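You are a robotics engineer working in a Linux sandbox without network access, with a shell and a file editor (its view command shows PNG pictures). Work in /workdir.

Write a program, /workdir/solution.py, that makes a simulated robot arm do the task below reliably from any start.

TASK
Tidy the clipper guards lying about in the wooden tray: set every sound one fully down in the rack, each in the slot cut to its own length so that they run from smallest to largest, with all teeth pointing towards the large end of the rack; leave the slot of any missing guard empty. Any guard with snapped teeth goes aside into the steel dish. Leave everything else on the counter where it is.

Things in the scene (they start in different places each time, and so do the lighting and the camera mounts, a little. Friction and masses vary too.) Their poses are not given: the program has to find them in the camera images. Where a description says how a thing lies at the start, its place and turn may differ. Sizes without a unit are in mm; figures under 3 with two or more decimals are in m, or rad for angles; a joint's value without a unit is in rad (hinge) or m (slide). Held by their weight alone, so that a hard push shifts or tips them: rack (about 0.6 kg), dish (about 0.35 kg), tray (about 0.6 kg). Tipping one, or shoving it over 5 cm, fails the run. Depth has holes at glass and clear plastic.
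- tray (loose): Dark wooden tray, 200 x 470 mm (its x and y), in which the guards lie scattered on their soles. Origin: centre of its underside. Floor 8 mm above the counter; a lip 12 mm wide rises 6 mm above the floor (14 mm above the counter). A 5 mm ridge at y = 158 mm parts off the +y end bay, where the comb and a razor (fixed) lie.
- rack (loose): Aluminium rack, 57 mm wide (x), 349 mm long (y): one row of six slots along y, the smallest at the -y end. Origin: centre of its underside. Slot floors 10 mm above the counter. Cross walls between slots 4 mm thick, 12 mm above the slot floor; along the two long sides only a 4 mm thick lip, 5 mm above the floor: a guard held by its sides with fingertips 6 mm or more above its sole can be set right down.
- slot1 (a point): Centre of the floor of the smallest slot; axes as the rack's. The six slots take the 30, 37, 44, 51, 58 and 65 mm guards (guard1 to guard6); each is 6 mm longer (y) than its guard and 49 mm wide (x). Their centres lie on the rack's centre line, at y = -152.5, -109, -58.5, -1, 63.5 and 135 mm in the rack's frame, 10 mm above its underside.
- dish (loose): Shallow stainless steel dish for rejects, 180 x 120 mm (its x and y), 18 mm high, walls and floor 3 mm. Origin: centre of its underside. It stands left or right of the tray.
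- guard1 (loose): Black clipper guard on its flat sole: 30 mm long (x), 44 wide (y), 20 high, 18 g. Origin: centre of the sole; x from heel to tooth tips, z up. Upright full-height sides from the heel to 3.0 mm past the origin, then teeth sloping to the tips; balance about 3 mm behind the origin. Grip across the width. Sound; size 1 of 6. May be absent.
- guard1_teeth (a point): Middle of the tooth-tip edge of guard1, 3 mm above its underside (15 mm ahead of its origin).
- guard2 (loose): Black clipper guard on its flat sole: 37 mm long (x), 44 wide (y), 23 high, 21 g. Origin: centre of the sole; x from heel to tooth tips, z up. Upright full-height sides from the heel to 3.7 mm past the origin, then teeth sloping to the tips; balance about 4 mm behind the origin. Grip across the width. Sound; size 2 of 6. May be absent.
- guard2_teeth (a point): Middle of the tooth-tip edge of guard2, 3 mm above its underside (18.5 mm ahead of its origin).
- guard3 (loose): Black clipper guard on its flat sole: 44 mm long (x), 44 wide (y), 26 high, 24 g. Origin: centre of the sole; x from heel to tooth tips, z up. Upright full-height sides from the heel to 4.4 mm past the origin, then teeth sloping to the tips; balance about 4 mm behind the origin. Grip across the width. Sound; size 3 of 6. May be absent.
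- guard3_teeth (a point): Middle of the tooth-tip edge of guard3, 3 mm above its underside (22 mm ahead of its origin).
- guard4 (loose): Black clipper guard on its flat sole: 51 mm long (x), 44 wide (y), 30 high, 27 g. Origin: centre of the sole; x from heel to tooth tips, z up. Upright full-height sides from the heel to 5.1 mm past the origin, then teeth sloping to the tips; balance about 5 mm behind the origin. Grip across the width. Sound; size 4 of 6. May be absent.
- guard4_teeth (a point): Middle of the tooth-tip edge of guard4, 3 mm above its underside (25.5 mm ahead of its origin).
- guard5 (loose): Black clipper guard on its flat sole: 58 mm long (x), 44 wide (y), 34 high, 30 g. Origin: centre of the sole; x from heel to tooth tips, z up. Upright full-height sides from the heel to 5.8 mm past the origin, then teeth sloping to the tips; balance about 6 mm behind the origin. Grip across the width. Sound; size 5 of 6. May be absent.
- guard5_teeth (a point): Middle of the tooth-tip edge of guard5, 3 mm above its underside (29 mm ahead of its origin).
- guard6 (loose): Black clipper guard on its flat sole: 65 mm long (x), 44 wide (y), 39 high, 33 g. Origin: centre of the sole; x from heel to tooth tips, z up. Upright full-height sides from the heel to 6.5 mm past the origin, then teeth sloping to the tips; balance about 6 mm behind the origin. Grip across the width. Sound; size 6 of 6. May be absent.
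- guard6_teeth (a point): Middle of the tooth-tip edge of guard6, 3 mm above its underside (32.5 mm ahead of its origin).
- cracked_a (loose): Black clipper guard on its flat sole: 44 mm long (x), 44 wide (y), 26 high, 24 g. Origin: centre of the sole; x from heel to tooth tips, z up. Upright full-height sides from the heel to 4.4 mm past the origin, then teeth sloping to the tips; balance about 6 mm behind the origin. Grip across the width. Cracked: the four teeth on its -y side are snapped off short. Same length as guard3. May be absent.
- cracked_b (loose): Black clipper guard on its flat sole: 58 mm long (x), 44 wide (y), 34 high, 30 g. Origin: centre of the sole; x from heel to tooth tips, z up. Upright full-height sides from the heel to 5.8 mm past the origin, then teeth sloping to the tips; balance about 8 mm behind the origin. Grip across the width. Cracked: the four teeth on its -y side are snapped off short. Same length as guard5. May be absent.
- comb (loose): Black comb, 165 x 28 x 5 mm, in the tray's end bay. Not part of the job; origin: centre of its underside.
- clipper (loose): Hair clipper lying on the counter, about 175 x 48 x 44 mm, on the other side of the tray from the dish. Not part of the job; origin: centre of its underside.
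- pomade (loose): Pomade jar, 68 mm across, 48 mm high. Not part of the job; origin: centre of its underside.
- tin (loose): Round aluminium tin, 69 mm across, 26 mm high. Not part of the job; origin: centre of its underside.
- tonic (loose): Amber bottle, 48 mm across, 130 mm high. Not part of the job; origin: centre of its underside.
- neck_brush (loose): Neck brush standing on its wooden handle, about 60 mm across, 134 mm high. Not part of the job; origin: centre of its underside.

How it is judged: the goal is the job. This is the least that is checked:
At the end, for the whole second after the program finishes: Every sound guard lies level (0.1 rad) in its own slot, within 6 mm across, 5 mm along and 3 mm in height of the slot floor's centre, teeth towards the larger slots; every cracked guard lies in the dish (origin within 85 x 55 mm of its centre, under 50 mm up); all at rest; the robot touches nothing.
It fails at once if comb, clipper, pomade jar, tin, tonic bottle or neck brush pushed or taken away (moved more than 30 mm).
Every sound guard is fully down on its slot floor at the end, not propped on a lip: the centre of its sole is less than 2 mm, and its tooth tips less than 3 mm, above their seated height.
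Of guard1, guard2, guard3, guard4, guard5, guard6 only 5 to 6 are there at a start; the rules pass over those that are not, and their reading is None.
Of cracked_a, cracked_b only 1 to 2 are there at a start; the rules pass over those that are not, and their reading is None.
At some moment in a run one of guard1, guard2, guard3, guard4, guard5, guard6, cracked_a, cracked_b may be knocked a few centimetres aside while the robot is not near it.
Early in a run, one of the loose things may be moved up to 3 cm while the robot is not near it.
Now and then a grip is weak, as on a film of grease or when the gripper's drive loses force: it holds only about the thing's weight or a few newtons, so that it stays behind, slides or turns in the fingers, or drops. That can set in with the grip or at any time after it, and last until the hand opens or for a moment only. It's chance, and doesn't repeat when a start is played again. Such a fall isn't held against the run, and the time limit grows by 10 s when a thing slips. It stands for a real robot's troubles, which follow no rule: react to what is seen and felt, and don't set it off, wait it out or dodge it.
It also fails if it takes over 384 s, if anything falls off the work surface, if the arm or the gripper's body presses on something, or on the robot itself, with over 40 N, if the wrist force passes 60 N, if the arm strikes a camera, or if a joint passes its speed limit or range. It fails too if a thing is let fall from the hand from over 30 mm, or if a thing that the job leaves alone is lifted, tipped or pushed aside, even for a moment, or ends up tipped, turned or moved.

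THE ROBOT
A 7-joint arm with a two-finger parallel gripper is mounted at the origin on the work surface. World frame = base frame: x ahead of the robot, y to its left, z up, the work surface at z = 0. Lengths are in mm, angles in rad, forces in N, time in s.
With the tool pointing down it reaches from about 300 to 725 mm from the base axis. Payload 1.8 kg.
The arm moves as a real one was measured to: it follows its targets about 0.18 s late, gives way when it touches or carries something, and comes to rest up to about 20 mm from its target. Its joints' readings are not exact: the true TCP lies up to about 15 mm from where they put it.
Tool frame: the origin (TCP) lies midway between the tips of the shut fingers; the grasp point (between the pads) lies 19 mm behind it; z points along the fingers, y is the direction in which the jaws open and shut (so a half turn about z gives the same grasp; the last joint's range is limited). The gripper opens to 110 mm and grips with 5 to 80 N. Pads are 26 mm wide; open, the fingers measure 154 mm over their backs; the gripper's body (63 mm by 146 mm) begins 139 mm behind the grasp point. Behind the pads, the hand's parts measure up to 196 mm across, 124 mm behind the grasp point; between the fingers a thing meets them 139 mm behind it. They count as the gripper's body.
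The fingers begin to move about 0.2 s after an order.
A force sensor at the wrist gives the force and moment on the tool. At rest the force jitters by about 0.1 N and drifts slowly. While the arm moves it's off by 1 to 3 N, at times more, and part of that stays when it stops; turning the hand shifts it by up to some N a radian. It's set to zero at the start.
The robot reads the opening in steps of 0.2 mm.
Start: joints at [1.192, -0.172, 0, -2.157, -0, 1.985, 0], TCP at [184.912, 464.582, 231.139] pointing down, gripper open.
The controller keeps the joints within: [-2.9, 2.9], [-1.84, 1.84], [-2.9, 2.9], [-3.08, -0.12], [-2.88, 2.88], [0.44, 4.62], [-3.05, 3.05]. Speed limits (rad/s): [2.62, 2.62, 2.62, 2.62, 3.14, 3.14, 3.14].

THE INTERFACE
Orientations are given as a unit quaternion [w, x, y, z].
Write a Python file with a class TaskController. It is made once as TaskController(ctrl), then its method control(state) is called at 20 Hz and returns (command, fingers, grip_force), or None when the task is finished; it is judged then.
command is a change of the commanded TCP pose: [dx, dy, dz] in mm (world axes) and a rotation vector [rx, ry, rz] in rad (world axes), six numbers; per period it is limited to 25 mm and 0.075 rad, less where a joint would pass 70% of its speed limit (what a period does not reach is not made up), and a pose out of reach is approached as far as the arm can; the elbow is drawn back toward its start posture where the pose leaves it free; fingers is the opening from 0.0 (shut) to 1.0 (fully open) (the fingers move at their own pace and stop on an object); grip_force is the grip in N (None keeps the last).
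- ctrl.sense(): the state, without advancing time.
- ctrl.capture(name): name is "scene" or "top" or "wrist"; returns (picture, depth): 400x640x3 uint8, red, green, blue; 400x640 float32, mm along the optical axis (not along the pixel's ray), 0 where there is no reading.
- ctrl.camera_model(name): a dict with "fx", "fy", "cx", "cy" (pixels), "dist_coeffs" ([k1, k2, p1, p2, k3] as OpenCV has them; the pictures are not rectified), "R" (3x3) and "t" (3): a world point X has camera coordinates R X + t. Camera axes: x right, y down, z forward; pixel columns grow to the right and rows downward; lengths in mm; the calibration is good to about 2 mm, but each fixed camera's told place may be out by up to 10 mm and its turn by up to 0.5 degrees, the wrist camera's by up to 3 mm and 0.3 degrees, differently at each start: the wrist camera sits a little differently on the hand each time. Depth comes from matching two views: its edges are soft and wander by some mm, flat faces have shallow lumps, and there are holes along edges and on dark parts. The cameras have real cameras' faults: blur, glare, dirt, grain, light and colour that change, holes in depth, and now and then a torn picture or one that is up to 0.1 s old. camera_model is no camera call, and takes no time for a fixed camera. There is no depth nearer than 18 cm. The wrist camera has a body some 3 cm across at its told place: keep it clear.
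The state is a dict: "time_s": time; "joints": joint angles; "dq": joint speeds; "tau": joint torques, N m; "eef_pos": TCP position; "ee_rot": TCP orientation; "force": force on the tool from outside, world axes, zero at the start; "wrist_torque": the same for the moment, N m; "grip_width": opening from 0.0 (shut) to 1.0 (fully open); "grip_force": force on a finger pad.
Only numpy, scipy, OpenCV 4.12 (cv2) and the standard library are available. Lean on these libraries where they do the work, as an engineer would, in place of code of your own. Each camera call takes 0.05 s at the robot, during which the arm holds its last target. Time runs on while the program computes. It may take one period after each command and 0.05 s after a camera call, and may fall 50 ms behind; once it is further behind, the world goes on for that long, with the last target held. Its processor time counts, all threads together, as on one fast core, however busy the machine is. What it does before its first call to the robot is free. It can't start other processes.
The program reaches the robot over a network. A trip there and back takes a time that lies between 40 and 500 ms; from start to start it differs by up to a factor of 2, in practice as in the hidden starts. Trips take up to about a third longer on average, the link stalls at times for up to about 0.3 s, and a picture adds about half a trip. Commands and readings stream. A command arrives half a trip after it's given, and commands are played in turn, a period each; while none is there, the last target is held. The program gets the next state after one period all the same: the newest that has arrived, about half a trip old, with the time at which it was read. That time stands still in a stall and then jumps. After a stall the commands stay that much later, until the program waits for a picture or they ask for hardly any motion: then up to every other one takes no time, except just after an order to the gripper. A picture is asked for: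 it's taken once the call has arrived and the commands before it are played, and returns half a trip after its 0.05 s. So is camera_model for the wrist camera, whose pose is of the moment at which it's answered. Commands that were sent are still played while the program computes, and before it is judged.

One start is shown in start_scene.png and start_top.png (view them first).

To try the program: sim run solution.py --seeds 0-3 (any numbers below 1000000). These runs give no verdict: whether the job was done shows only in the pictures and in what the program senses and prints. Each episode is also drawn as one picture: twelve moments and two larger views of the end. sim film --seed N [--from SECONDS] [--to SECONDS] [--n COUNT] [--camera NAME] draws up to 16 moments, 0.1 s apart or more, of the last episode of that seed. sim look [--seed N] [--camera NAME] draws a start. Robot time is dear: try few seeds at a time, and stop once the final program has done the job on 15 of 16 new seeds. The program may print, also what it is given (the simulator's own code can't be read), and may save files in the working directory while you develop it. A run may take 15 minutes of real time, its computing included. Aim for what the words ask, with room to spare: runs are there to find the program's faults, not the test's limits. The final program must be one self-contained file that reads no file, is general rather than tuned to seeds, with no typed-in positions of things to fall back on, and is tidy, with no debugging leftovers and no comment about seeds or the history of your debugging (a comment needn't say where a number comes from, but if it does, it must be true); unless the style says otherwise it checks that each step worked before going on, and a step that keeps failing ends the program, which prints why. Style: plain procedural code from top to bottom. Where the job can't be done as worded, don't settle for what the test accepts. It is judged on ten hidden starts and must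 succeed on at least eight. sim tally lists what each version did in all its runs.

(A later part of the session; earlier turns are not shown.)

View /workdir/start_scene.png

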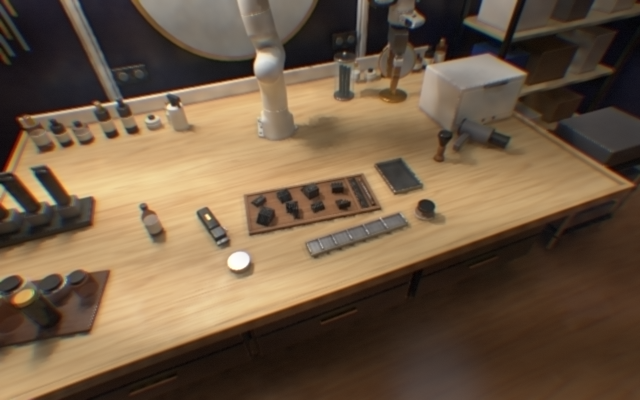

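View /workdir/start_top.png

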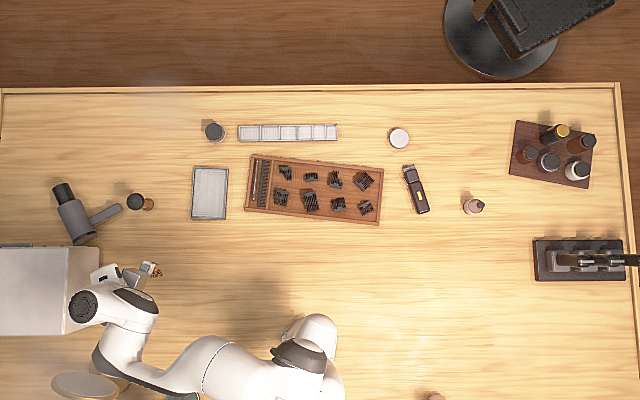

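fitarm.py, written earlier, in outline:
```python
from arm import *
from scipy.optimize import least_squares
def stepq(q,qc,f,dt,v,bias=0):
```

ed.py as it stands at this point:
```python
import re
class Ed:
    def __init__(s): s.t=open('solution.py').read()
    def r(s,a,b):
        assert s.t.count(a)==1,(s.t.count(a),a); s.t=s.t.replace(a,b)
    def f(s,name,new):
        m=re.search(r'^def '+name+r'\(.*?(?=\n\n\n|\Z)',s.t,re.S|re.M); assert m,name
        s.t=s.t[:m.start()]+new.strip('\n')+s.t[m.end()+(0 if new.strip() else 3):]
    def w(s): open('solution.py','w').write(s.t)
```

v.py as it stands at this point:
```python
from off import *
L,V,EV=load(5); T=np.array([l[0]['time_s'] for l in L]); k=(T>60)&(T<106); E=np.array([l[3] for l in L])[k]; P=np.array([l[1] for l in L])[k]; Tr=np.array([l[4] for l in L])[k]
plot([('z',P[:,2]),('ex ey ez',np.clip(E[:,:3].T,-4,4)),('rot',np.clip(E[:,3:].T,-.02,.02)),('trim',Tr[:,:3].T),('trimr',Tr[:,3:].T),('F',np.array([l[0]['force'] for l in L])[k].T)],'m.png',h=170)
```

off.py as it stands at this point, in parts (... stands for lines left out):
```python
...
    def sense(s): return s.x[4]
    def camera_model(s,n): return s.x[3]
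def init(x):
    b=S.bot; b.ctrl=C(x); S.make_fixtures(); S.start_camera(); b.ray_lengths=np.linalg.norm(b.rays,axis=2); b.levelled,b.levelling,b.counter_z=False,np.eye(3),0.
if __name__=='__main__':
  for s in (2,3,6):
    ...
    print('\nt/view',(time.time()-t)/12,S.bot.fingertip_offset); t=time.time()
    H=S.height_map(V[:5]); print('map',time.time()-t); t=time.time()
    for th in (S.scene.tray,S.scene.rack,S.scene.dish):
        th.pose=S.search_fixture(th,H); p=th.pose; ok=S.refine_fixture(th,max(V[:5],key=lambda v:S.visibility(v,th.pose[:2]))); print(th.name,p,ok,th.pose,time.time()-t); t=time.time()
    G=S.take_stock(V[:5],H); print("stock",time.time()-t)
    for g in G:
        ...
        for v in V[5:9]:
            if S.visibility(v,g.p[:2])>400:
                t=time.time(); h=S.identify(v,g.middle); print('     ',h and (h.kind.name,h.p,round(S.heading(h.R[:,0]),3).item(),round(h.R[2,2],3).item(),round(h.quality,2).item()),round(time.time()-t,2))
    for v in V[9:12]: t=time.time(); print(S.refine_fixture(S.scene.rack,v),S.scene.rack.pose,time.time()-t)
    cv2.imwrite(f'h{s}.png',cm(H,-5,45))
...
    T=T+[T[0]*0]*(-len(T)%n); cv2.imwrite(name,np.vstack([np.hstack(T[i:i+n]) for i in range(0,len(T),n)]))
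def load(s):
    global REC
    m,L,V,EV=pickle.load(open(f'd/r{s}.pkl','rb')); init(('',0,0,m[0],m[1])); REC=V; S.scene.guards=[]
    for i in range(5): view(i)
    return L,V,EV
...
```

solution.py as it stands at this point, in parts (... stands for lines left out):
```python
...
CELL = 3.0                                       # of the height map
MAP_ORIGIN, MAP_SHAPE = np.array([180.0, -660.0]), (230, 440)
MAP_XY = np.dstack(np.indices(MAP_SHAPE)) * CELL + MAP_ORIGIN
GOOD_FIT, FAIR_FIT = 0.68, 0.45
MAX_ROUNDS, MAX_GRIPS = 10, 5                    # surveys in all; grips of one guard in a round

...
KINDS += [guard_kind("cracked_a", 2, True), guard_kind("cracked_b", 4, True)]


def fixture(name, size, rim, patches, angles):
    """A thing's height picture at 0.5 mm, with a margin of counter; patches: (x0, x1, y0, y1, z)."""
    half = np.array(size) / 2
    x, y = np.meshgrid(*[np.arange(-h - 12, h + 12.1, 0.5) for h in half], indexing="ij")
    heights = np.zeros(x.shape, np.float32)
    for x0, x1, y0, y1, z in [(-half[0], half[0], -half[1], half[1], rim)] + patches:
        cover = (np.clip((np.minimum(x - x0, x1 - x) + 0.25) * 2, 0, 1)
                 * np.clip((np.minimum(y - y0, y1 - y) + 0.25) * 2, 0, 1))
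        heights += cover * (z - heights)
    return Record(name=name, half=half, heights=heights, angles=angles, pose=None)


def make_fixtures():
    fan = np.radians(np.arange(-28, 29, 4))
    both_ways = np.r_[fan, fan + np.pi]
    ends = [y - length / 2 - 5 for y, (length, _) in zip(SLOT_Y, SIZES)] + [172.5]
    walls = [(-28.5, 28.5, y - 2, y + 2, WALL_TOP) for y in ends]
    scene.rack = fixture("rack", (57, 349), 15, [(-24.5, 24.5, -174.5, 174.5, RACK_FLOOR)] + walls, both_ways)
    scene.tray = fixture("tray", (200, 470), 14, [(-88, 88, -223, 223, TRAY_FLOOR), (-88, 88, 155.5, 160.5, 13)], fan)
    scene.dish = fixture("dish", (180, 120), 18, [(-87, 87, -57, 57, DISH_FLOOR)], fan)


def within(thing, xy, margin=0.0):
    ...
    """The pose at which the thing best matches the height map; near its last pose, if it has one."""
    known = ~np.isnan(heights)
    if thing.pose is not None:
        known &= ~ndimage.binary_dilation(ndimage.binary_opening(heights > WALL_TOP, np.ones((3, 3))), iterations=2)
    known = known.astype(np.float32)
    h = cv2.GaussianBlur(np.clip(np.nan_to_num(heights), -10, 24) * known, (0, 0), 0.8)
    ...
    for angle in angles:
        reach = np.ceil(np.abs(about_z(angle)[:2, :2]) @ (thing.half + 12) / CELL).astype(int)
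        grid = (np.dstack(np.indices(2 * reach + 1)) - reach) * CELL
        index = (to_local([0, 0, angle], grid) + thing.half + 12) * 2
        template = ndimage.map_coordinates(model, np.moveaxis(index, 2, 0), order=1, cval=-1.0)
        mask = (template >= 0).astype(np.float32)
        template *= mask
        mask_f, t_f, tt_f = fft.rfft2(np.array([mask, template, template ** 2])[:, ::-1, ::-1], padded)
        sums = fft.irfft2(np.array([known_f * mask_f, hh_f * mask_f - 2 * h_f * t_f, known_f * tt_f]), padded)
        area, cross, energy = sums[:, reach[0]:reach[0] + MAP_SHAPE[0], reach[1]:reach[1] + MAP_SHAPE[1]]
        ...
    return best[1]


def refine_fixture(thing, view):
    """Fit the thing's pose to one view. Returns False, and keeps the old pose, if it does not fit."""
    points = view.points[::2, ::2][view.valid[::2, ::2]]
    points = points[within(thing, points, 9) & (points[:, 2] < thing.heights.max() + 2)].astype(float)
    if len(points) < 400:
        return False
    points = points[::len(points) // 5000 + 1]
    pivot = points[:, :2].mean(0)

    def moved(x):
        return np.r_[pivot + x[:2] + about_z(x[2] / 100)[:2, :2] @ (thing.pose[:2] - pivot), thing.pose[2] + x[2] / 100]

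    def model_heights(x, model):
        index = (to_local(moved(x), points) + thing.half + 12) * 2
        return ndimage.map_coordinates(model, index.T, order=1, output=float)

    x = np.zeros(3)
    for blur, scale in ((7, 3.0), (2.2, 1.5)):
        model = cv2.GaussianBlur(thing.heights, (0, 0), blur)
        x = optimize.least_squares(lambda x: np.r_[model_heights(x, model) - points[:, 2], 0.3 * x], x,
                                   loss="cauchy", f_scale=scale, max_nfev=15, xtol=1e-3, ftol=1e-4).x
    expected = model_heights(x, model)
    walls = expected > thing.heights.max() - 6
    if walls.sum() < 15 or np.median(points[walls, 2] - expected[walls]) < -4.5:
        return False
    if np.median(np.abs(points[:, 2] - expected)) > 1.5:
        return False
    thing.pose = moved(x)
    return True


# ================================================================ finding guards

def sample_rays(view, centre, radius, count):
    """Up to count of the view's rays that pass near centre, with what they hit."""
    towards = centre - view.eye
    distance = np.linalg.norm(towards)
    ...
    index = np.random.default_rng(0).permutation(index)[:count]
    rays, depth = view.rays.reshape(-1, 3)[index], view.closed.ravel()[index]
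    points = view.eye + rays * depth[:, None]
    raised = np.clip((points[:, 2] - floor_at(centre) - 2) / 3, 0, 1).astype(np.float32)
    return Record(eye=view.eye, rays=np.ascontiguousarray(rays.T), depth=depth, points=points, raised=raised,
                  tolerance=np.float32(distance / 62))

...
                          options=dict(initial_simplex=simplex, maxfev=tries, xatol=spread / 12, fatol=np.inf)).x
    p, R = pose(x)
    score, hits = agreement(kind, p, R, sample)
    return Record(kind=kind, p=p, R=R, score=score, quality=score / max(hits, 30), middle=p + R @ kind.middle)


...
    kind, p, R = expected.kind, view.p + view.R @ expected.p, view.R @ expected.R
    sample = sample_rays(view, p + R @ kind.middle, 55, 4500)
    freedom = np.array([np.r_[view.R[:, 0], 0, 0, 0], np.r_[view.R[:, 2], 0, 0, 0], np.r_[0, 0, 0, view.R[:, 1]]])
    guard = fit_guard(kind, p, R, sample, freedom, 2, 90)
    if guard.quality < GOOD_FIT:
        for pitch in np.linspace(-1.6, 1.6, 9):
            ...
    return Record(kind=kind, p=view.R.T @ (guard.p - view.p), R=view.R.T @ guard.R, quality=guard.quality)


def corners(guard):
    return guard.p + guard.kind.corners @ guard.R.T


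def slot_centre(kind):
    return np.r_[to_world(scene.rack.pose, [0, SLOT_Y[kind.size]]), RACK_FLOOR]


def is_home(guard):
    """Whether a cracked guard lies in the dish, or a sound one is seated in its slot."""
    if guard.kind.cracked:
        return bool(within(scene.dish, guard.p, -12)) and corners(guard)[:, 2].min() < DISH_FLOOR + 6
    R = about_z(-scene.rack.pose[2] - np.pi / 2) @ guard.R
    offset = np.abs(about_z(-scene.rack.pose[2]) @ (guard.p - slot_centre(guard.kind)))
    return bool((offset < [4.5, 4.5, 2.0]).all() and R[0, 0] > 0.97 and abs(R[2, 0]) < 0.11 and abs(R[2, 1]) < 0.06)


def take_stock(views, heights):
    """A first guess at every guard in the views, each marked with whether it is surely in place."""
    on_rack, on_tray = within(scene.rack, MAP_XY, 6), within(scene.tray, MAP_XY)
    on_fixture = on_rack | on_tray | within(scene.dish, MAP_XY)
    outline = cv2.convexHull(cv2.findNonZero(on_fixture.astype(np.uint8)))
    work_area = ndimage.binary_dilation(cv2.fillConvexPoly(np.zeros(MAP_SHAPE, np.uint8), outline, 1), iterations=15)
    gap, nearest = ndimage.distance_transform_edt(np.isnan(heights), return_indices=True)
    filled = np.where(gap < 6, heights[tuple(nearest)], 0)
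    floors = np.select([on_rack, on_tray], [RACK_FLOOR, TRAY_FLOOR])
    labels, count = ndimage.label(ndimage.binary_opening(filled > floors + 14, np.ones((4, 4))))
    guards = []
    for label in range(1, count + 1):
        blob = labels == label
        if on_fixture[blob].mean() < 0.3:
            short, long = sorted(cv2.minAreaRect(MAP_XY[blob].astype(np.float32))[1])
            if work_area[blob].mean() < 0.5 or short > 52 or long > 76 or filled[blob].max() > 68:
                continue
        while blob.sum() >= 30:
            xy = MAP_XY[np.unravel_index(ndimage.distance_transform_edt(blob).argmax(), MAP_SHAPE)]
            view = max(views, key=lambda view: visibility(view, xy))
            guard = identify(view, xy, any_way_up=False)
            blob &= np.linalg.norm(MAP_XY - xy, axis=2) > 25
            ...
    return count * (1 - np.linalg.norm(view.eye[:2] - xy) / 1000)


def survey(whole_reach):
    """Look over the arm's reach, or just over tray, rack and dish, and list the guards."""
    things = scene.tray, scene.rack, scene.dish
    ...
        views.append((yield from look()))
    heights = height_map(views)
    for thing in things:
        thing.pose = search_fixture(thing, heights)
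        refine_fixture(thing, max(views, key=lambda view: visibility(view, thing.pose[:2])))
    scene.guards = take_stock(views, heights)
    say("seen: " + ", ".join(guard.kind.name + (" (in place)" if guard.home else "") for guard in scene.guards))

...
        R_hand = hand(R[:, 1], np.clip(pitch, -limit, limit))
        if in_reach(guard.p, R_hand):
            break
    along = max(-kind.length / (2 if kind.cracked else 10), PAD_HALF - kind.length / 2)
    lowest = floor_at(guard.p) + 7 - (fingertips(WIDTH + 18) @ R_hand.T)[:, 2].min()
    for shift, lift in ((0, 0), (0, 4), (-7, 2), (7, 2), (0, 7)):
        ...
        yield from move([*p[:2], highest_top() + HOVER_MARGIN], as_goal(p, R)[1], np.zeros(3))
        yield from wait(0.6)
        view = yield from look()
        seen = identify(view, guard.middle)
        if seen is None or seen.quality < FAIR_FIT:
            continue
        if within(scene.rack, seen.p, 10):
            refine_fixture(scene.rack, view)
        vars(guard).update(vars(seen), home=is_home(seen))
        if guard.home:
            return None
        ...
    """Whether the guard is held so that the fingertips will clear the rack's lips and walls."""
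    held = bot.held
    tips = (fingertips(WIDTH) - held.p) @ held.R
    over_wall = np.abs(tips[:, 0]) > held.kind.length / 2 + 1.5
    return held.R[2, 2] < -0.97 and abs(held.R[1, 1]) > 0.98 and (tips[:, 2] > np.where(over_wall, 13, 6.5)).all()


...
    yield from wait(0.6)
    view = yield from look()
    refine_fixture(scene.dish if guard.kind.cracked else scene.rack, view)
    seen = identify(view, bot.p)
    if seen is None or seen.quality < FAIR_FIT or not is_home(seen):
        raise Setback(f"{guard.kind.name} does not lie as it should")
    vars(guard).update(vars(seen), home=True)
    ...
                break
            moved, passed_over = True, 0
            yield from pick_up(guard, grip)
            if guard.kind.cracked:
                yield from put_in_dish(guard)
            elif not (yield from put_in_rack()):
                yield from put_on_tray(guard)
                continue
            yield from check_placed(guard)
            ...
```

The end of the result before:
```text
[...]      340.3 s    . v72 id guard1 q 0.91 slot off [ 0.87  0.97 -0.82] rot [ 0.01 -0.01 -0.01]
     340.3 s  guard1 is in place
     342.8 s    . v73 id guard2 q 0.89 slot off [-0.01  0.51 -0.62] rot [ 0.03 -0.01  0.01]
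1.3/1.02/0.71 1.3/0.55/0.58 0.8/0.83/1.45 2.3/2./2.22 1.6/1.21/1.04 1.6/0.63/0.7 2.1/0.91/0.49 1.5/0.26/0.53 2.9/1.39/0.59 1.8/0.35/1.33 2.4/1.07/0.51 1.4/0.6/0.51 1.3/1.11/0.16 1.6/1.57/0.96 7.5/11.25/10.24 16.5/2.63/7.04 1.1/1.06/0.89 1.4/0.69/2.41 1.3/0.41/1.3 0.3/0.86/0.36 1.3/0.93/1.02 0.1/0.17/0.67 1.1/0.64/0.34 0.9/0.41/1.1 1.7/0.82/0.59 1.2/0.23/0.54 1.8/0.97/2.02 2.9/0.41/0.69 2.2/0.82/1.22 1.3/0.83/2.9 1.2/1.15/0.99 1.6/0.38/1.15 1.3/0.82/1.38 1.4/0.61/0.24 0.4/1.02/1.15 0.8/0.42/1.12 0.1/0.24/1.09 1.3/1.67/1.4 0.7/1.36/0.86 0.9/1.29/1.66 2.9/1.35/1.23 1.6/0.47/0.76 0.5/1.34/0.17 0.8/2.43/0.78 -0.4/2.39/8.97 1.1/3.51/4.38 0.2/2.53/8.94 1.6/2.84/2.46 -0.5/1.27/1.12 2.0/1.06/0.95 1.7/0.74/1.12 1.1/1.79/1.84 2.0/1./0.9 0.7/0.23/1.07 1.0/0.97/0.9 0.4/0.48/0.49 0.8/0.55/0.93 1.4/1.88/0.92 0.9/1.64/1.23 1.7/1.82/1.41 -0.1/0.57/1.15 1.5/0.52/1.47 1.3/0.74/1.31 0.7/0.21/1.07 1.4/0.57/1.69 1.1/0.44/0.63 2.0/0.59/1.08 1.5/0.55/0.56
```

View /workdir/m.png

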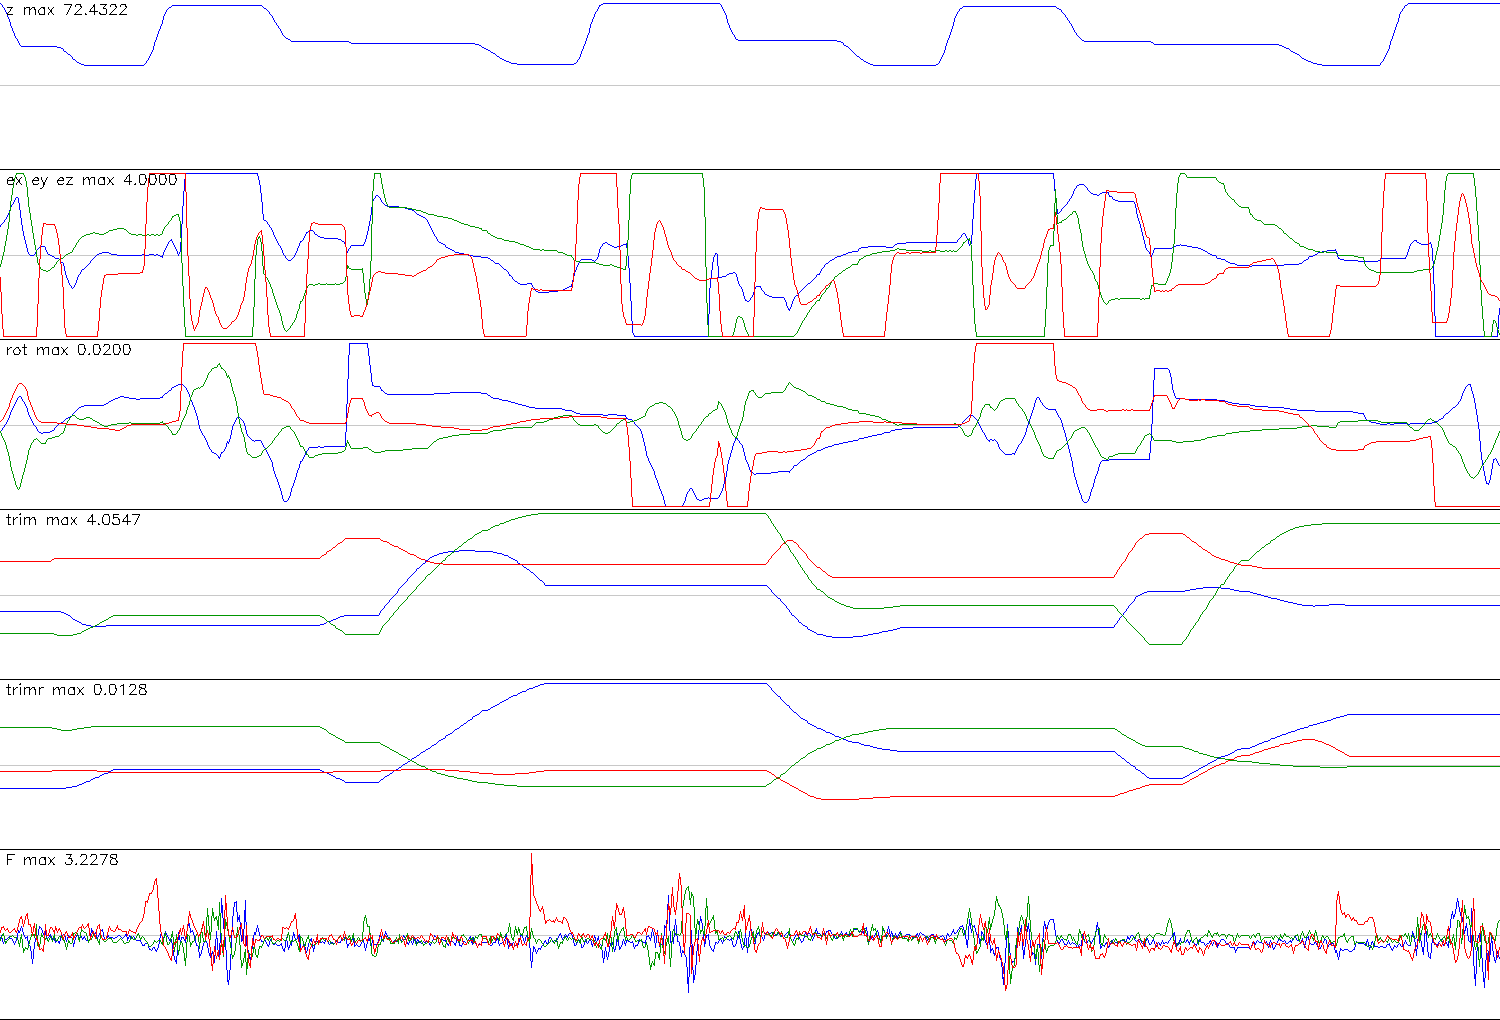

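```bash
cd /workdir; export OMP_NUM_THREADS=1 OPENBLAS_NUM_THREADS=1; cat > fit2.py <<'E'
from fitarm import *
import solution
m,L,V,EV=pickle.load(open('d/r5.pkl','rb')); L=L[:1500]
Q=np.array([l[0]['joints'] for l in L]);T=np.array([l[0]['time_s'] for l in L]);P=np.array([l[0]['eef_pos'] for l in L]);Vv=np.array([l[0]['dq'] for l in L])
cache={}
Tc=np.concatenate([np.arange(len(s))*.05+np.percentile((s-np.arange(len(s))*.05),50) for s in np.split(T,np.nonzero(np.diff(T)>.33)[0]+1)]); Tc=np.maximum.accumulate(Tc); ts=np.arange(0,T[-1]+.1,.05)
def sim(x):
    kn=x[7]
    if kn not in cache:
        q=Q[0].copy();C=[]
        for l in L: q=ik(q,*l[5],kn);C.append(q)
        cache[kn]=np.array(C)
    C=cache[kn]; Cs=np.array([np.interp(ts,Tc+x[8],C[:,i]) for i in range(7)]).T
    q=Q[0].copy();v=np.zeros(7);o=[]
    for c in Cs: q,v=stepq(q,c,x[:7],.05,v,-x[9]*kin(q)[2][2]);o.append(q)
    o=np.array(o); return np.array([np.interp(T,ts,o[:,i]) for i in range(7)]).T
k=np.abs(Vv).max(1)<.06
def res(x):
    S=sim(x); return np.r_[(np.array([kin(s)[0] for s in S[k]])-P[k]).ravel(),((S-Q)[k]*150).ravel()]
r=least_squares(res,[1.15,1.19,1.0,.82,.5,.6,.47,.045,.45,1.5],loss='soft_l1',diff_step=2e-2,max_nfev=10,x_scale=[1]*7+[.05,.3,1])
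print(r.x); S=sim(r.x); E=np.array([kin(s)[0] for s in S])-P; print(E[k].std(0),(S-Q)[k].std(0))
E
python3 fit2.py > d/fit2.txt 2>&1 &
python3 - <<'E'
from ed import Ed
e=Ed()
e.r('''def fixture(name, size, rim, patches, angles):
    """A thing's height picture at 0.5 mm, with a margin of counter; patches: (x0, x1, y0, y1, z)."""''','''def fixture(name, size, rim, floor, pockets, walls, angles):
    """A thing's height picture at 0.5 mm, with a margin of counter.

    It is rim high, but for the pockets, given as (y, half width, half length), which go down
    to floor, and for the cross walls, given by their y.
    """''')
e.r("""    for x0, x1, y0, y1, z in [(-half[0], half[0], -half[1], half[1], rim)] + patches:
        cover = (np.clip((np.minimum(x - x0, x1 - x) + 0.25) * 2, 0, 1)
                 * np.clip((np.minimum(y - y0, y1 - y) + 0.25) * 2, 0, 1))
        heights += cover * (z - heights)
    return Record(name=name, half=half, heights=heights, angles=angles, pose=None)""","""    patches = [(0, *half, rim)] + [(*pocket, floor) for pocket in pockets] + [(y, half[0], 2, WALL_TOP) for y in walls]
    for centre, half_x, half_y, z in patches:
        cover = np.clip((half_x - np.abs(x)) * 2 + 0.5, 0, 1) * np.clip((half_y - np.abs(y - centre)) * 2 + 0.5, 0, 1)
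        heights += cover * (z - heights)
    return Record(name=name, half=half, floor=floor, pockets=pockets, angles=angles, pose=None, top=heights.max(),
                  heights=heights, envelope=cv2.dilate(heights, np.ones((7, 7))))""")
e.f("make_fixtures",'''
def make_fixtures():
    fan = np.radians(np.arange(-28, 29, 4))
    slots = [(y, 24.5, length / 2 + 3) for y, (length, _) in zip(SLOT_Y, SIZES)]
    walls = [y - half - 2 for y, _, half in slots] + [172.5]
    scene.rack = fixture("rack", (57, 349), 15, RACK_FLOOR, slots, walls, np.r_[fan, fan + np.pi])
    scene.tray = fixture("tray", (200, 470), 14, TRAY_FLOOR, [(-33.75, 88, 189.25), (191.75, 88, 31.25)], [], fan)
    scene.dish = fixture("dish", (180, 120), 18, DISH_FLOOR, [(0, 87, 57)], [], fan)
''')
e.f("floor_at",'''
def heights_under(thing, picture, pose, points):
    """What a height picture of the thing, stood at pose, has under each point."""
    index = (to_local(pose, points) + thing.half + 12) * 2
    return ndimage.map_coordinates(picture, np.moveaxis(index, -1, 0), order=1, output=float)


def floor_at(xy):
    return next((thing.floor for thing in (scene.rack, scene.tray, scene.dish) if within(thing, xy)), 0.0)


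def surface_under(points):
    """The height of counter, tray, rack or dish under each point, walls thickened a little."""
    return np.max([heights_under(thing, thing.envelope, thing.pose, points) for thing in (scene.rack, scene.tray, scene.dish)], 0)
''')
e.r("""        index = (to_local([0, 0, angle], grid) + thing.half + 12) * 2
        template = ndimage.map_coordinates(model, np.moveaxis(index, 2, 0), order=1, cval=-1.0)
        mask = (template >= 0).astype(np.float32)
        template *= mask
""","""        template = heights_under(thing, model, [0, 0, angle], grid).astype(np.float32)
        mask = (np.abs(to_local([0, 0, angle], grid)) < thing.half + 12).all(2).astype(np.float32)
""")
e.r("ndimage.binary_opening(heights > WALL_TOP, np.ones((3, 3))), iterations=2)","ndimage.binary_opening(heights > thing.floor + 7, np.ones((4, 4))) & ndimage.binary_dilation(heights > WALL_TOP + 1, iterations=5))")
e.f("refine_fixture",'''
def refine_fixture(thing, view):
    """Fit the thing's pose to one view. Returns False, and keeps the old pose, if it does not fit."""
    around = view.points[::2, ::2][view.valid[::2, ::2]]
    around = around[within(thing, around, 12) & (around[:, 2] < RACK_FLOOR + 42)].astype(float)
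    if bot.held is not None:
        around = around[~in_footprint(around, placed(bot.held, view.p, view.R), 3) | (around[:, 2] < thing.top + 2)]
    if len(around) < 400:
        return False
    pivot, start = around[:, :2].mean(0), thing.pose

    def moved(x):
        return np.r_[pivot + x[:2] + about_z(x[2] / 100)[:2, :2] @ (start[:2] - pivot), start[2] + x[2] / 100]

    x = np.zeros(3)
    for blur, scale in ((7, 3.0), (3.5, 2.0), (2.2, 1.5)):
        local, keep = to_local(moved(x), around), around[:, 2] < thing.top + 2
        for centre, half_x, half_y in thing.pockets:
            inside = (np.abs(local - [0, centre]) < [half_x - 1, half_y - 1]).all(1)
            if (inside & (around[:, 2] > thing.top + 2)).sum() > 15:
                keep &= ~inside
        points = around[keep][::keep.sum() // 4000 + 1]
        model = cv2.GaussianBlur(thing.heights, (0, 0), blur)
        x = optimize.least_squares(lambda x: np.r_[heights_under(thing, model, moved(x), points) - points[:, 2], 0.3 * x],
                                   x, loss="cauchy", f_scale=scale, max_nfev=12, xtol=1e-3, ftol=1e-4).x
    expected = heights_under(thing, model, moved(x), points)
    error, walls = points[:, 2] - expected, expected > thing.top - 4
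    thing.dbg = (walls.sum(), np.mean(error[walls] < -6), np.mean(np.abs(error) > 4))
    if walls.sum() < 15 or np.mean(error[walls] < -6) > 0.3 or np.mean(np.abs(error) > 4) > 0.3:
        return False
    thing.pose = moved(x)
    return True
''')
e.r('''def corners(guard):
    return guard.p + guard.kind.corners @ guard.R.T


''','')
e.r('''def fixture(name''','''def corners(guard):
    return guard.p + guard.kind.corners @ guard.R.T


def placed(held, p, R):
    """A guard, given in the tool frame, in the world when the tool is at p, R."""
    return Record(kind=held.kind, p=p + R @ held.p, R=R @ held.R)


def in_footprint(points, guard, margin):
    """Which points lie, seen from above, within the rectangle round the guard."""
    (x, y), size, angle = cv2.minAreaRect(corners(guard)[:, :2].astype(np.float32))
    return (np.abs(to_local([x, y, np.radians(angle)], points)) < np.array(size) / 2 + margin).all(-1)


def fixture(name''')
e.r('''def sample_rays(view, centre, radius, count):
    """Up to count of the view's rays that pass near centre, with what they hit."""''','''def sample_rays(view, centre, radius, count, others=()):
    """Up to count of the view's rays that pass near centre, and whether they end on something unexplained."""''')
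e.r("""    raised = np.clip((points[:, 2] - floor_at(centre) - 2) / 3, 0, 1).astype(np.float32)
""","""    raised = np.clip((points[:, 2] - surface_under(points) - 2) / 3, 0, 1).astype(np.float32)
    for other in others:
        raised[in_footprint(points, other, 2) & (points[:, 2] < corners(other)[:, 2].max() + 3)] = 0
""")
e.r("""    return Record(kind=kind, p=p, R=R, score=score, quality=score / max(hits, 30), middle=p + R @ kind.middle)""","""    outline = p + kind.corners @ R.T
    if any(corner[2] < floor_at(corner) - 3.5 for corner in outline if corner[2] < RACK_FLOOR):
        score -= 0.3 * hits
    return Record(kind=kind, p=p, R=R, score=score, quality=score / max(hits, 30), middle=p + R @ kind.middle,
                  top=outline[:, 2].max())""")
e.f("identify",'''
def identify(view, xy, others, any_way_up=True):
    """The kind and pose that best fit what lies at xy, apart from the other guards; None if nothing does."""
    centre = np.r_[xy[:2], 25.0]
    wide = sample_rays(view, centre, 70, 6000, others)
    high = wide.points[(wide.raised == 1) & (wide.points[:, 2] > floor_at(xy) + 13) & (wide.points[:, 2] < view.p[2] - 8)]
    for radius in (40, 28, 24, 24):
        near = high[np.linalg.norm(high[:, :2] - centre[:2], axis=1) < radius]
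        if len(near) < 25:
            return None
        centre[:2] = near[:, :2].mean(0)
    top, floor = np.percentile(near[:, 2], 95) - 0.4, floor_at(centre)
    rough, fine = sample_rays(view, centre, 54, 900, others), sample_rays(view, centre, 54, 4500, others)

    def polish(guard, freedom):
        return fit_guard(guard.kind, guard.p, guard.R, fine, freedom, 1.5, 35 * len(freedom))

    def best_of(fits):
        return max(fits, key=lambda fit: fit.score)

    def upright(kind):
        starts = guesses([kind], lambda kind: [np.eye(3)], centre, floor + kind.height, rough)[:3]
        return polish(best_of(fit_guard(*start, rough, SLIDING, 4, 45) for start in starts), SLIDING)

    misses = np.array([abs(top - floor - kind.height) for kind in KINDS])
    likely = misses < misses.min() + 2.5
    guard = best_of(upright(kind) for kind, tried in zip(KINDS, likely) if tried)
    if not any_way_up:
        guard.top = max(guard.top, top)
        return guard
    if guard.quality < SURE_FIT:
        guard = best_of([guard] + [upright(kind) for kind, tried in zip(KINDS, likely) if not tried])
    starts = guesses(KINDS, resting_faces, centre, top, rough)[:14] if guard.quality < SURE_FIT else []
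    if starts:
        fits = sorted((fit_guard(*start, rough, FREE, 4, 130) for start in starts), key=lambda fit: -fit.score)
        tumbled = best_of(polish(fit, FREE) for fit in fits[:3])
        tumbled = best_of(fit_guard(kind, tumbled.middle - tumbled.R @ kind.middle, tumbled.R, fine, FREE, 2, 150)
                          for kind in KINDS if abs(kind.size - tumbled.kind.size) <= 1)
        if tumbled.score > 1.1 * guard.score:
            return tumbled
    return polish(guard, FREE) if within(scene.rack, guard.p, 25) else guard
''')
e.r("GOOD_FIT, FAIR_FIT = 0.68, 0.45","SURE_FIT, GOOD_FIT, FAIR_FIT = 0.76, 0.66, 0.45")
e.r('''def take_stock(''','''def seated_guard(view, kind):
    """The guard of this kind if the view shows it seated in its slot, or else None."""
    p, R = slot_centre(kind), about_z(scene.rack.pose[2] + np.pi / 2)
    sample = sample_rays(view, p + R @ kind.middle, kind.length / 2 + 20, 3500)
    guard = fit_guard(kind, p, R, sample, SLIDING, 2, 60)
    if guard.quality < FAIR_FIT or guard.score < 150:
        return None
    guard = fit_guard(kind, guard.p, guard.R, sample, FREE, 1.5, 250)
    guard.home = True
    return guard if guard.quality > GOOD_FIT and is_home(guard) else None


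def take_stock(''')
e.r("""    on_rack, on_tray = within(scene.rack, MAP_XY, 6), within(scene.tray, MAP_XY)
""","""    guards = []
    for kind in KINDS[:6]:
        view = best_view(views, slot_centre(kind))
        refine_fixture(scene.rack, view)
        guards += filter(None, [seated_guard(view, kind)])

    on_rack, on_tray = within(scene.rack, MAP_XY, 6), within(scene.tray, MAP_XY)
""")
e.r("""    labels, count = ndimage.label(ndimage.binary_opening(filled > floors + 14, np.ones((4, 4))))
    guards = []
""","""    raised = filled > floors + 14
    for guard in guards:
        raised &= ~in_footprint(MAP_XY, guard, 7) | (filled > guard.top + 6)
    labels, count = ndimage.label(ndimage.binary_opening(raised, np.ones((4, 4))))
""")
i=e.t.index("            view = max(views, key=lambda view: visibility(view, xy))"); j=e.t.index("def survey(")
e.t=e.t[:i]+'''            guard = identify(best_view(views, xy), xy, guards, any_way_up=False)
            blob &= np.linalg.norm(MAP_XY - xy, axis=2) > 25
            if guard is not None:
                blob = ndimage.binary_opening(blob & ~in_footprint(MAP_XY, guard, 6), np.ones((4, 4)))
                guard.home = guard.kind.cracked and guard.quality > FAIR_FIT and is_home(guard)
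                guards.append(guard)
    return guards


def best_view(views, xy):
    """The view that shows most of the ground round xy, with a preference for looking straight down."""
    def merit(view):
        points = view.points[::4, ::4][view.valid[::4, ::4]]
        count = (np.linalg.norm(points[:, :2] - xy[:2], axis=1) < 45).sum()
        return count * (1 - np.linalg.norm(view.eye[:2] - xy[:2]) / 1000)

    return max(views, key=merit)


'''+e.t[j:]
e.r("""        thing.pose = search_fixture(thing, heights)
        refine_fixture(thing, max(views, key=lambda view: visibility(view, thing.pose[:2])))
""","""        if thing.pose is None or not refine_fixture(thing, best_view(views, thing.pose)):
            thing.pose = search_fixture(thing, heights)
            refine_fixture(thing, best_view(views, thing.pose))
""")
e.r("""        seen = identify(view, guard.middle)
        if seen is None or seen.quality < FAIR_FIT:
            continue
        if within(scene.rack, seen.p, 10):
            refine_fixture(scene.rack, view)
""","""        for thing in (scene.rack, scene.dish):
            if within(thing, guard.middle, 25):
                refine_fixture(thing, view)
        seen = identify(view, guard.middle, [other for other in scene.guards if other.home])
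        if seen is None or seen.quality < FAIR_FIT:
            continue
""")
e.r("""    seen = identify(view, bot.p)
    if seen is None or seen.quality < FAIR_FIT or not is_home(seen):""","""    if guard.kind.cracked:
        seen = identify(view, bot.p, [other for other in scene.guards if other.home])
    else:
        seen = seated_guard(view, guard.kind)
    if seen is None or seen.quality < FAIR_FIT or not is_home(seen):""")
e.r("    guard = fit_guard(kind, p, R, sample, freedom, 2, 90)","    guard = fit_guard(kind, p, R, sample, freedom, 2, 90)")
e.r("tips[:, 2] > np.where(over_wall, 13, 6.5)","tips[:, 2] > np.where(over_wall, 13, 6.5)")
e.r("along = max(-kind.length / (2 if kind.cracked else 10), PAD_HALF - kind.length / 2)","along = max(-kind.length / (2 if kind.cracked else 10), PAD_HALF + 0.5 - kind.length / 2)")
e.r("held.kind.length / 2 + 1.5","held.kind.length / 2 + 2")
e.w()
E
sed -i 's/S.scene.guards=\[\]/S.scene.guards=[]; S.bot.held=None/' off.py
cat > v.py <<'E'
from off import *
rng=np.random.default_rng(0)
for s,svs in ((2,[(28,33),(37,42)]),(3,[(32,36)]),(5,[(34,39)])):
  L,V,EV=load(s); print('seed',s,len(V),[ (i,round(v[1]['eef_pos'][1]),round(v[1]['eef_pos'][2])) for i,v in enumerate(V) if v[1]['eef_pos'][2]>150])
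  true=[None if p is None else p.copy() for p in V[9][3]]
  for i in range(5,min(len(V),42)):
    v=view(i); out=[]
    for th,p in zip((S.scene.tray,S.scene.rack,S.scene.dish),true):
      if th.name=='tray' or (v.p[2]<150 and not S.within(th,v.p,10)): continue
      R=[];d=None
      for k in range(4):
        th.pose=p+(0 if k==0 else rng.uniform(-1,1,3)*[4,4,.02]); th.dbg=None; ok=S.refine_fixture(th,v); d=d or th.dbg
        R.append(np.r_[S.to_local(th.pose,v.p)-S.to_local(p,v.p),(th.pose[2]-p[2])*100] if ok else [np.nan]*3)
      bad=0
      for k in range(4):
        a=k*np.pi/2+rng.uniform(-.3,.3); th.pose=p+[np.cos(a)*22,np.sin(a)*22,0]
        if S.refine_fixture(th,v) and np.abs(S.to_local(th.pose,v.p)-S.to_local(p,v.p)-np.nan_to_num(R[0][:2])).max()>3: bad+=1
      if d: print(i,round(v.p[2]),th.name,np.round(R[0],1),np.round(np.ptp(R,axis=0),1),np.round(d,2),'FALSE'*bad)
E
python3 v.py; wait; cat d/fit2.txt
```

```text
seed 2 67 [(0, 402, 309), (1, 193, 316), (2, -17, 313), (3, -231, 311), (4, -437, 312), (28, 55, 198), (29, -90, 197), (30, -234, 195), (31, -379, 195), (32, -523, 197), (37, 49, 197), (38, -97, 197), (39, -240, 194), (40, -383, 194), (41, -528, 195), (43, 57, 192), (44, -88, 192), (45, -234, 192), (46, -379, 193), (47, -527, 194), (50, -436, 314), (51, -230, 314), (52, -20, 313), (53, 194, 312), (54, 401, 312), (59, 53, 195), (60, -93, 194), (61, -238, 192), (62, -384, 192), (63, -531, 194)]
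6 69 rack [ 0.1 -0.5 -0.7] [0. 0. 0.] [218.     0.04   0.06] 
7 40 rack [-0.3 -0.5 -0.5] [0.1 0.1 0.3] [139.     0.01   0.05] 
8 75 rack [-0.1 -0.   0. ] [0.1 0.  0. ] [183.     0.01   0.06] 
10 70 dish [-3.  -1.1  2. ] [0.4 0.6 0.7] [62.    0.02  0.05] FALSEFALSEFALSE
11 76 dish [-2.3 -1.1  1.9] [0.2 0.  0.1] [384.     0.03   0.23] FALSEFALSE
13 70 rack [-1.6  0.2  0.1] [0.2 0.  0.2] [134.     0.01   0.03] 
14 40 rack [-1.1  0.1 -0. ] [0.2 0.1 0.1] [167.     0.04   0.03] 
15 76 rack [-0.9  0.3  0. ] [0.2 0.1 0.1] [128.     0.07   0.05] 
17 70 rack [-1.8 -0.8 -0.2] [0. 0. 0.] [443.     0.02   0.08] FALSE
18 41 rack [-2.  -0.9 -0. ] [0. 0. 0.] [357.     0.04   0.06] FALSE
19 77 rack [-1.6 -0.7  0.1] [0.1 0.1 0.1] [271.     0.04   0.07] 
21 71 rack [-2.7 -0.3 -0.2] [0.1 0.1 0. ] [115.     0.02   0.05] 
22 42 rack [-3.1 -1.9  0.1] [0.2 0.1 0.3] [173.     0.04   0.05] 
23 76 rack [-2.7 -1.2 -0.1] [0.1 0.1 0.1] [120.     0.02   0.04] 
25 71 rack [ 0.6  1.7 -0.2] [0. 0. 0.] [379.     0.     0.08] FALSEFALSE
26 40 rack [-0.3  0.7  0.1] [0. 0. 0.] [403.     0.     0.07] FALSEFALSEFALSE
27 78 rack [ 0.5  0.8 -0.1] [0. 0. 0.] [438.     0.01   0.08] 
28 194 rack [-3.6 -0.6 -0.2] [0. 0. 0.] [141.     0.03   0.12] FALSE
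29 193 rack [-0.4  0.1  0. ] [0. 0. 0.] [215.     0.01   0.2 ] FALSEFALSE
30 190 rack [2.2 1.9 0.5] [0.  0.1 0. ] [115.     0.02   0.13] FALSE
30 190 dish [-2.9 -1.   1.2] [0.1 0.  0. ] [75.    0.13  0.26] FALSEFALSE
31 190 dish [nan nan nan] [nan nan nan] [126.     0.09   0.3 ] 
32 191 dish [-2.2 -0.9  1.6] [0.  0.1 0. ] [296.     0.07   0.19] FALSE
33 73 rack [-1.2  1.1 -0.4] [0. 0. 0.] [219.     0.     0.06] FALSEFALSE
34 73 rack [-0.5  0.2 -0.5] [0. 0. 0.] [233.     0.01   0.05] 
35 39 rack [-1.3 -0.1 -0.2] [0. 0. 0.] [217.     0.01   0.04] FALSEFALSEFALSE
36 76 rack [-1.   0.5 -0.1] [0. 0. 0.] [267.     0.01   0.07] FALSEFALSE
37 194 rack [-3.  -0.3 -0.8] [0. 0. 0.] [146.     0.02   0.11] FALSE
38 192 rack [ 0.1 -1.7 -0.2] [0. 0. 0.] [216.     0.01   0.2 ] FALSEFALSE
39 189 rack [ 2.7  0.9 -0.1] [0.1 0.1 0. ] [109.     0.01   0.13] FALSEFALSE
39 189 dish [-2.2 -0.8  1.8] [0. 0. 0.] [59.    0.14  0.27] 
40 189 dish [-3.  -0.8  1.3] [0.1 0.  0. ] [149.     0.09   0.29] FALSE
41 190 dish [-2.4 -0.4  1.8] [0. 0. 0.] [255.     0.02   0.17] 
seed 3 67 [(0, 402, 308), (1, 194, 316), (2, -17, 314), (3, -231, 313), (4, -437, 313), (31, -413, 197), (32, -254, 198), (33, -93, 197), (34, 69, 197), (35, 71, 196), (36, -93, 198), (37, -254, 195), (38, -416, 196), (39, -412, 198), (40, -250, 198), (41, -88, 197), (42, 72, 197), (43, 71, 197), (44, -93, 197), (45, -254, 195), (46, -416, 196), (47, -413, 198), (48, -250, 198), (49, -88, 197), (50, 73, 197), (51, 70, 197), (52, -93, 197), (53, -254, 195), (54, -416, 196), (55, -413, 198), (56, -250, 198), (57, -88, 197), (58, 73, 197), (59, 71, 197), (60, -93, 197), (61, -254, 196), (62, -416, 196), (63, -413, 197), (64, -250, 198), (65, -88, 197), (66, 72, 197)]
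6 70 dish [-0.  -0.8 -0. ] [4.2 0.3 0.1] [227.     0.     0.22] FALSE
7 75 dish [-0.2  0.  -0. ] [2.4 0.2 0.1] [330.     0.03   0.24] FALSE
9 69 rack [-1.2 -2.2  1.7] [0.1 0.  0.2] [134.     0.02   0.03] 
10 37 rack [-2.2 -3.3  1.7] [0.1 0.  0.1] [173.     0.01   0.03] 
11 77 rack [-1.3 -3.   1.7] [0.1 0.  0.1] [132.     0.05   0.05] 
13 69 rack [-1.4 -4.4  1.6] [0.2 0.1 0.1] [207.     0.     0.04] 
14 38 rack [-2.2 -5.2  1.7] [0.  0.  0.1] [143.     0.02   0.03] 
15 76 rack [-1.2 -4.6  1.7] [0.1 0.1 0.1] [166.     0.04   0.04] 
17 68 rack [-1.4 -4.4  1.3] [0.2 0.1 0.1] [135.     0.     0.04] 
18 39 rack [-2.  -4.9  1.9] [0.3 0.1 0.3] [152.     0.02   0.05] 
19 76 rack [-1.6 -4.1  1.7] [0.1 0.  0.2] [131.     0.     0.04] FALSE
21 69 rack [-1.4 -5.2  1.2] [ 0.1 10.7  0.1] [260.     0.     0.06] FALSEFALSEFALSE
22 41 rack [-1.3  4.9  2.1] [ 0.  10.8  0.1] [196.    0.2   0.1] FALSEFALSE
23 76 rack [-0.9 -5.9  1.9] [0. 0. 0.] [298.     0.02   0.07] FALSE
25 70 rack [-1.2 -2.3  1.8] [0.2 0.  0.3] [186.     0.     0.05] 
26 41 rack [-1.3 -2.1  1.7] [0.2 0.  0.3] [206.     0.     0.05] 
27 76 rack [-1.3 -2.6  1.6] [0.3 0.1 0.5] [196.     0.01   0.05] 
29 70 dish [-0.3  1.  -0.3] [0.  0.2 0. ] [224.     0.01   0.14] 
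30 76 dish [-0.1  1.5 -0.5] [0.  0.  0.1] [312.     0.02   0.2 ] 
31 191 dish [ 1.5  2.6 -1.3] [0.3 0.  0.1] [219.     0.01   0.16] 
32 193 rack [ 0.9 -0.3  1. ] [0.  0.1 0. ] [123.     0.02   0.1 ] 
32 193 dish [-3.3  2.7 -0.9] [0.5 0.  0. ] [129.     0.13   0.28] FALSEFALSE
33 192 rack [-0.3 -1.   1.2] [nan nan nan] [239.     0.04   0.15] FALSEFALSE
33 192 dish [nan nan nan] [nan nan nan] [1.  1.  0.2] 
34 192 rack [-1.  -3.4  1.3] [0. 0. 0.] [115.     0.03   0.17] FALSEFALSE
35 190 rack [-1.2 -3.2  1.2] [0. 0. 0.] [109.     0.03   0.17] FALSEFALSE
36 192 rack [-0.8 -0.4  1.8] [0. 0. 0.] [236.     0.     0.14] FALSEFALSE
36 192 dish [nan nan nan] [nan nan nan] [1.   1.   0.14] 
37 190 rack [ 1.5 -1.9  0.4] [0. 0. 0.] [116.     0.02   0.1 ] FALSE
37 190 dish [nan nan nan] [nan nan nan] [95.    0.23  0.33] FALSEFALSE
38 190 dish [ 1.   1.6 -1. ] [0.1 0.  0. ] [279.     0.02   0.16] FALSE
39 192 dish [ 1.7  2.6 -1. ] [0.1 0.  0.1] [248.     0.04   0.16] 
40 193 rack [-0.5  0.9  2. ] [0. 0. 0.] [117.     0.01   0.1 ] FALSE
40 193 dish [-2.3  2.7 -0.3] [0.1 0.  0. ] [140.     0.04   0.28] FALSE
41 192 rack [-0.8  0.2  1.6] [0. 0. 0.] [231.     0.     0.17] 
41 192 dish [nan nan nan] [nan nan nan] [ 0. nan  0.] 
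seed 5 41 [(0, 402, 308), (1, 194, 316), (2, -17, 315), (3, -231, 313), (4, -437, 314), (34, 209, 199), (35, 69, 197), (36, -68, 197), (37, -205, 196), (38, -342, 196)]
6 69 rack [-0.3  0.6 -0.4] [0.1 0.1 0.1] [213.     0.04   0.03] 
7 39 rack [-0.7 -0.7 -0.1] [0.1 0.  0. ] [183.     0.03   0.03] 
8 76 rack [ 0.  -0.1 -0.1] [0.1 0.1 0.2] [147.     0.05   0.04] 
11 70 dish [-3.  -1.8  1.4] [0.4 0.3 0.5] [70.    0.04  0.05] FALSE
12 75 dish [-3.2 -1.   1.7] [0.1 0.1 0.3] [224.     0.03   0.25] FALSEFALSE
14 68 rack [ 1.9  2.2 -0.2] [0.3 0.  0.3] [203.     0.04   0.03] 
15 40 rack [1.6 2.3 0.2] [0.2 0.  0.1] [148.     0.01   0.03] 
16 76 rack [ 2.1  2.3 -0.1] [0.1 0.1 0.1] [223.     0.03   0.05] 
18 66 rack [ 0.5  1.5 -0.2] [0.  0.1 0.1] [143.     0.01   0.05] 
19 38 rack [0.1 1.2 0. ] [0. 0. 0.] [169.     0.03   0.05] FALSE
20 75 rack [0.4 1.7 0.1] [0.1 0.1 0.1] [182.     0.03   0.05] 
22 68 rack [ 1.8 -0.  -0.7] [0.  0.  0.1] [229.     0.     0.07] 
23 40 rack [ 1.   0.1 -0.5] [0. 0. 0.] [257.     0.     0.08] 
24 76 rack [ 1.7  0.9 -0.1] [0.1 0.1 0. ] [197.     0.01   0.09] 
26 67 rack [-1.2  0.2 -0.5] [0.1 0.1 0.1] [121.     0.     0.03] 
27 38 rack [-1.6 -0.3 -0. ] [0.1 0.1 0.2] [158.     0.     0.04] 
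28 76 rack [-1.4  0.1 -0.1] [0.1 0.  0.2] [120.     0.     0.04] 
31 69 rack [-1.4 -1.5 -0.3] [0. 0. 0.] [279.     0.     0.07] FALSEFALSE
32 41 rack [-1.7 -1.2  0.2] [0. 0. 0.] [300.     0.01   0.06] FALSEFALSE
33 76 rack [-1.3 -1.1  0.2] [0. 0. 0.] [343.     0.01   0.06] FALSE
34 193 rack [-3.4 -4.3 -1.9] [0. 0. 0.] [41.    0.02  0.17] FALSEFALSE
35 192 rack [-1.  -0.3 -0.2] [0. 0. 0.] [101.     0.03   0.2 ] FALSEFALSEFALSE
36 192 rack [1.  1.8 0.8] [0.  0.1 0. ] [207.     0.03   0.19] FALSEFALSE
36 192 dish [-3.3 -1.7  1. ] [0. 0. 0.] [53.    0.11  0.23] 
37 190 rack [ 4.6  1.8 -0. ] [0.1 0.1 0. ] [112.     0.     0.13] FALSE
37 190 dish [-2.9 -0.6  0.8] [0.1 0.  0.1] [117.     0.05   0.23] FALSE
38 190 dish [-2.4 -1.   1. ] [0.4 0.  0. ] [283.     0.05   0.17] 
39 72 rack [-2.   1.  -0.3] [0.1 0.1 0.1] [93.    0.01  0.05] FALSEFALSE
40 72 rack [-2.9  0.2 -0.3] [0. 0. 0.] [81.    0.    0.08] FALSE
[0.239 0.92  0.317 0.963 0.931 0.476 0.408 0.036 0.475 2.005]
[1.172 1.228 1.577] [0.006 0.005 0.008 0.005 0.008 0.006 0.005]
numpy/_core/fromnumeric.py:3860: RuntimeWarning: Mean of empty slice.
  return _methods._mean(a, axis=axis, dtype=dtype,
numpy/_core/_methods.py:144: RuntimeWarning: invalid value encountered in scalar divide
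  ret = ret.dtype.type(ret / rcount)
```

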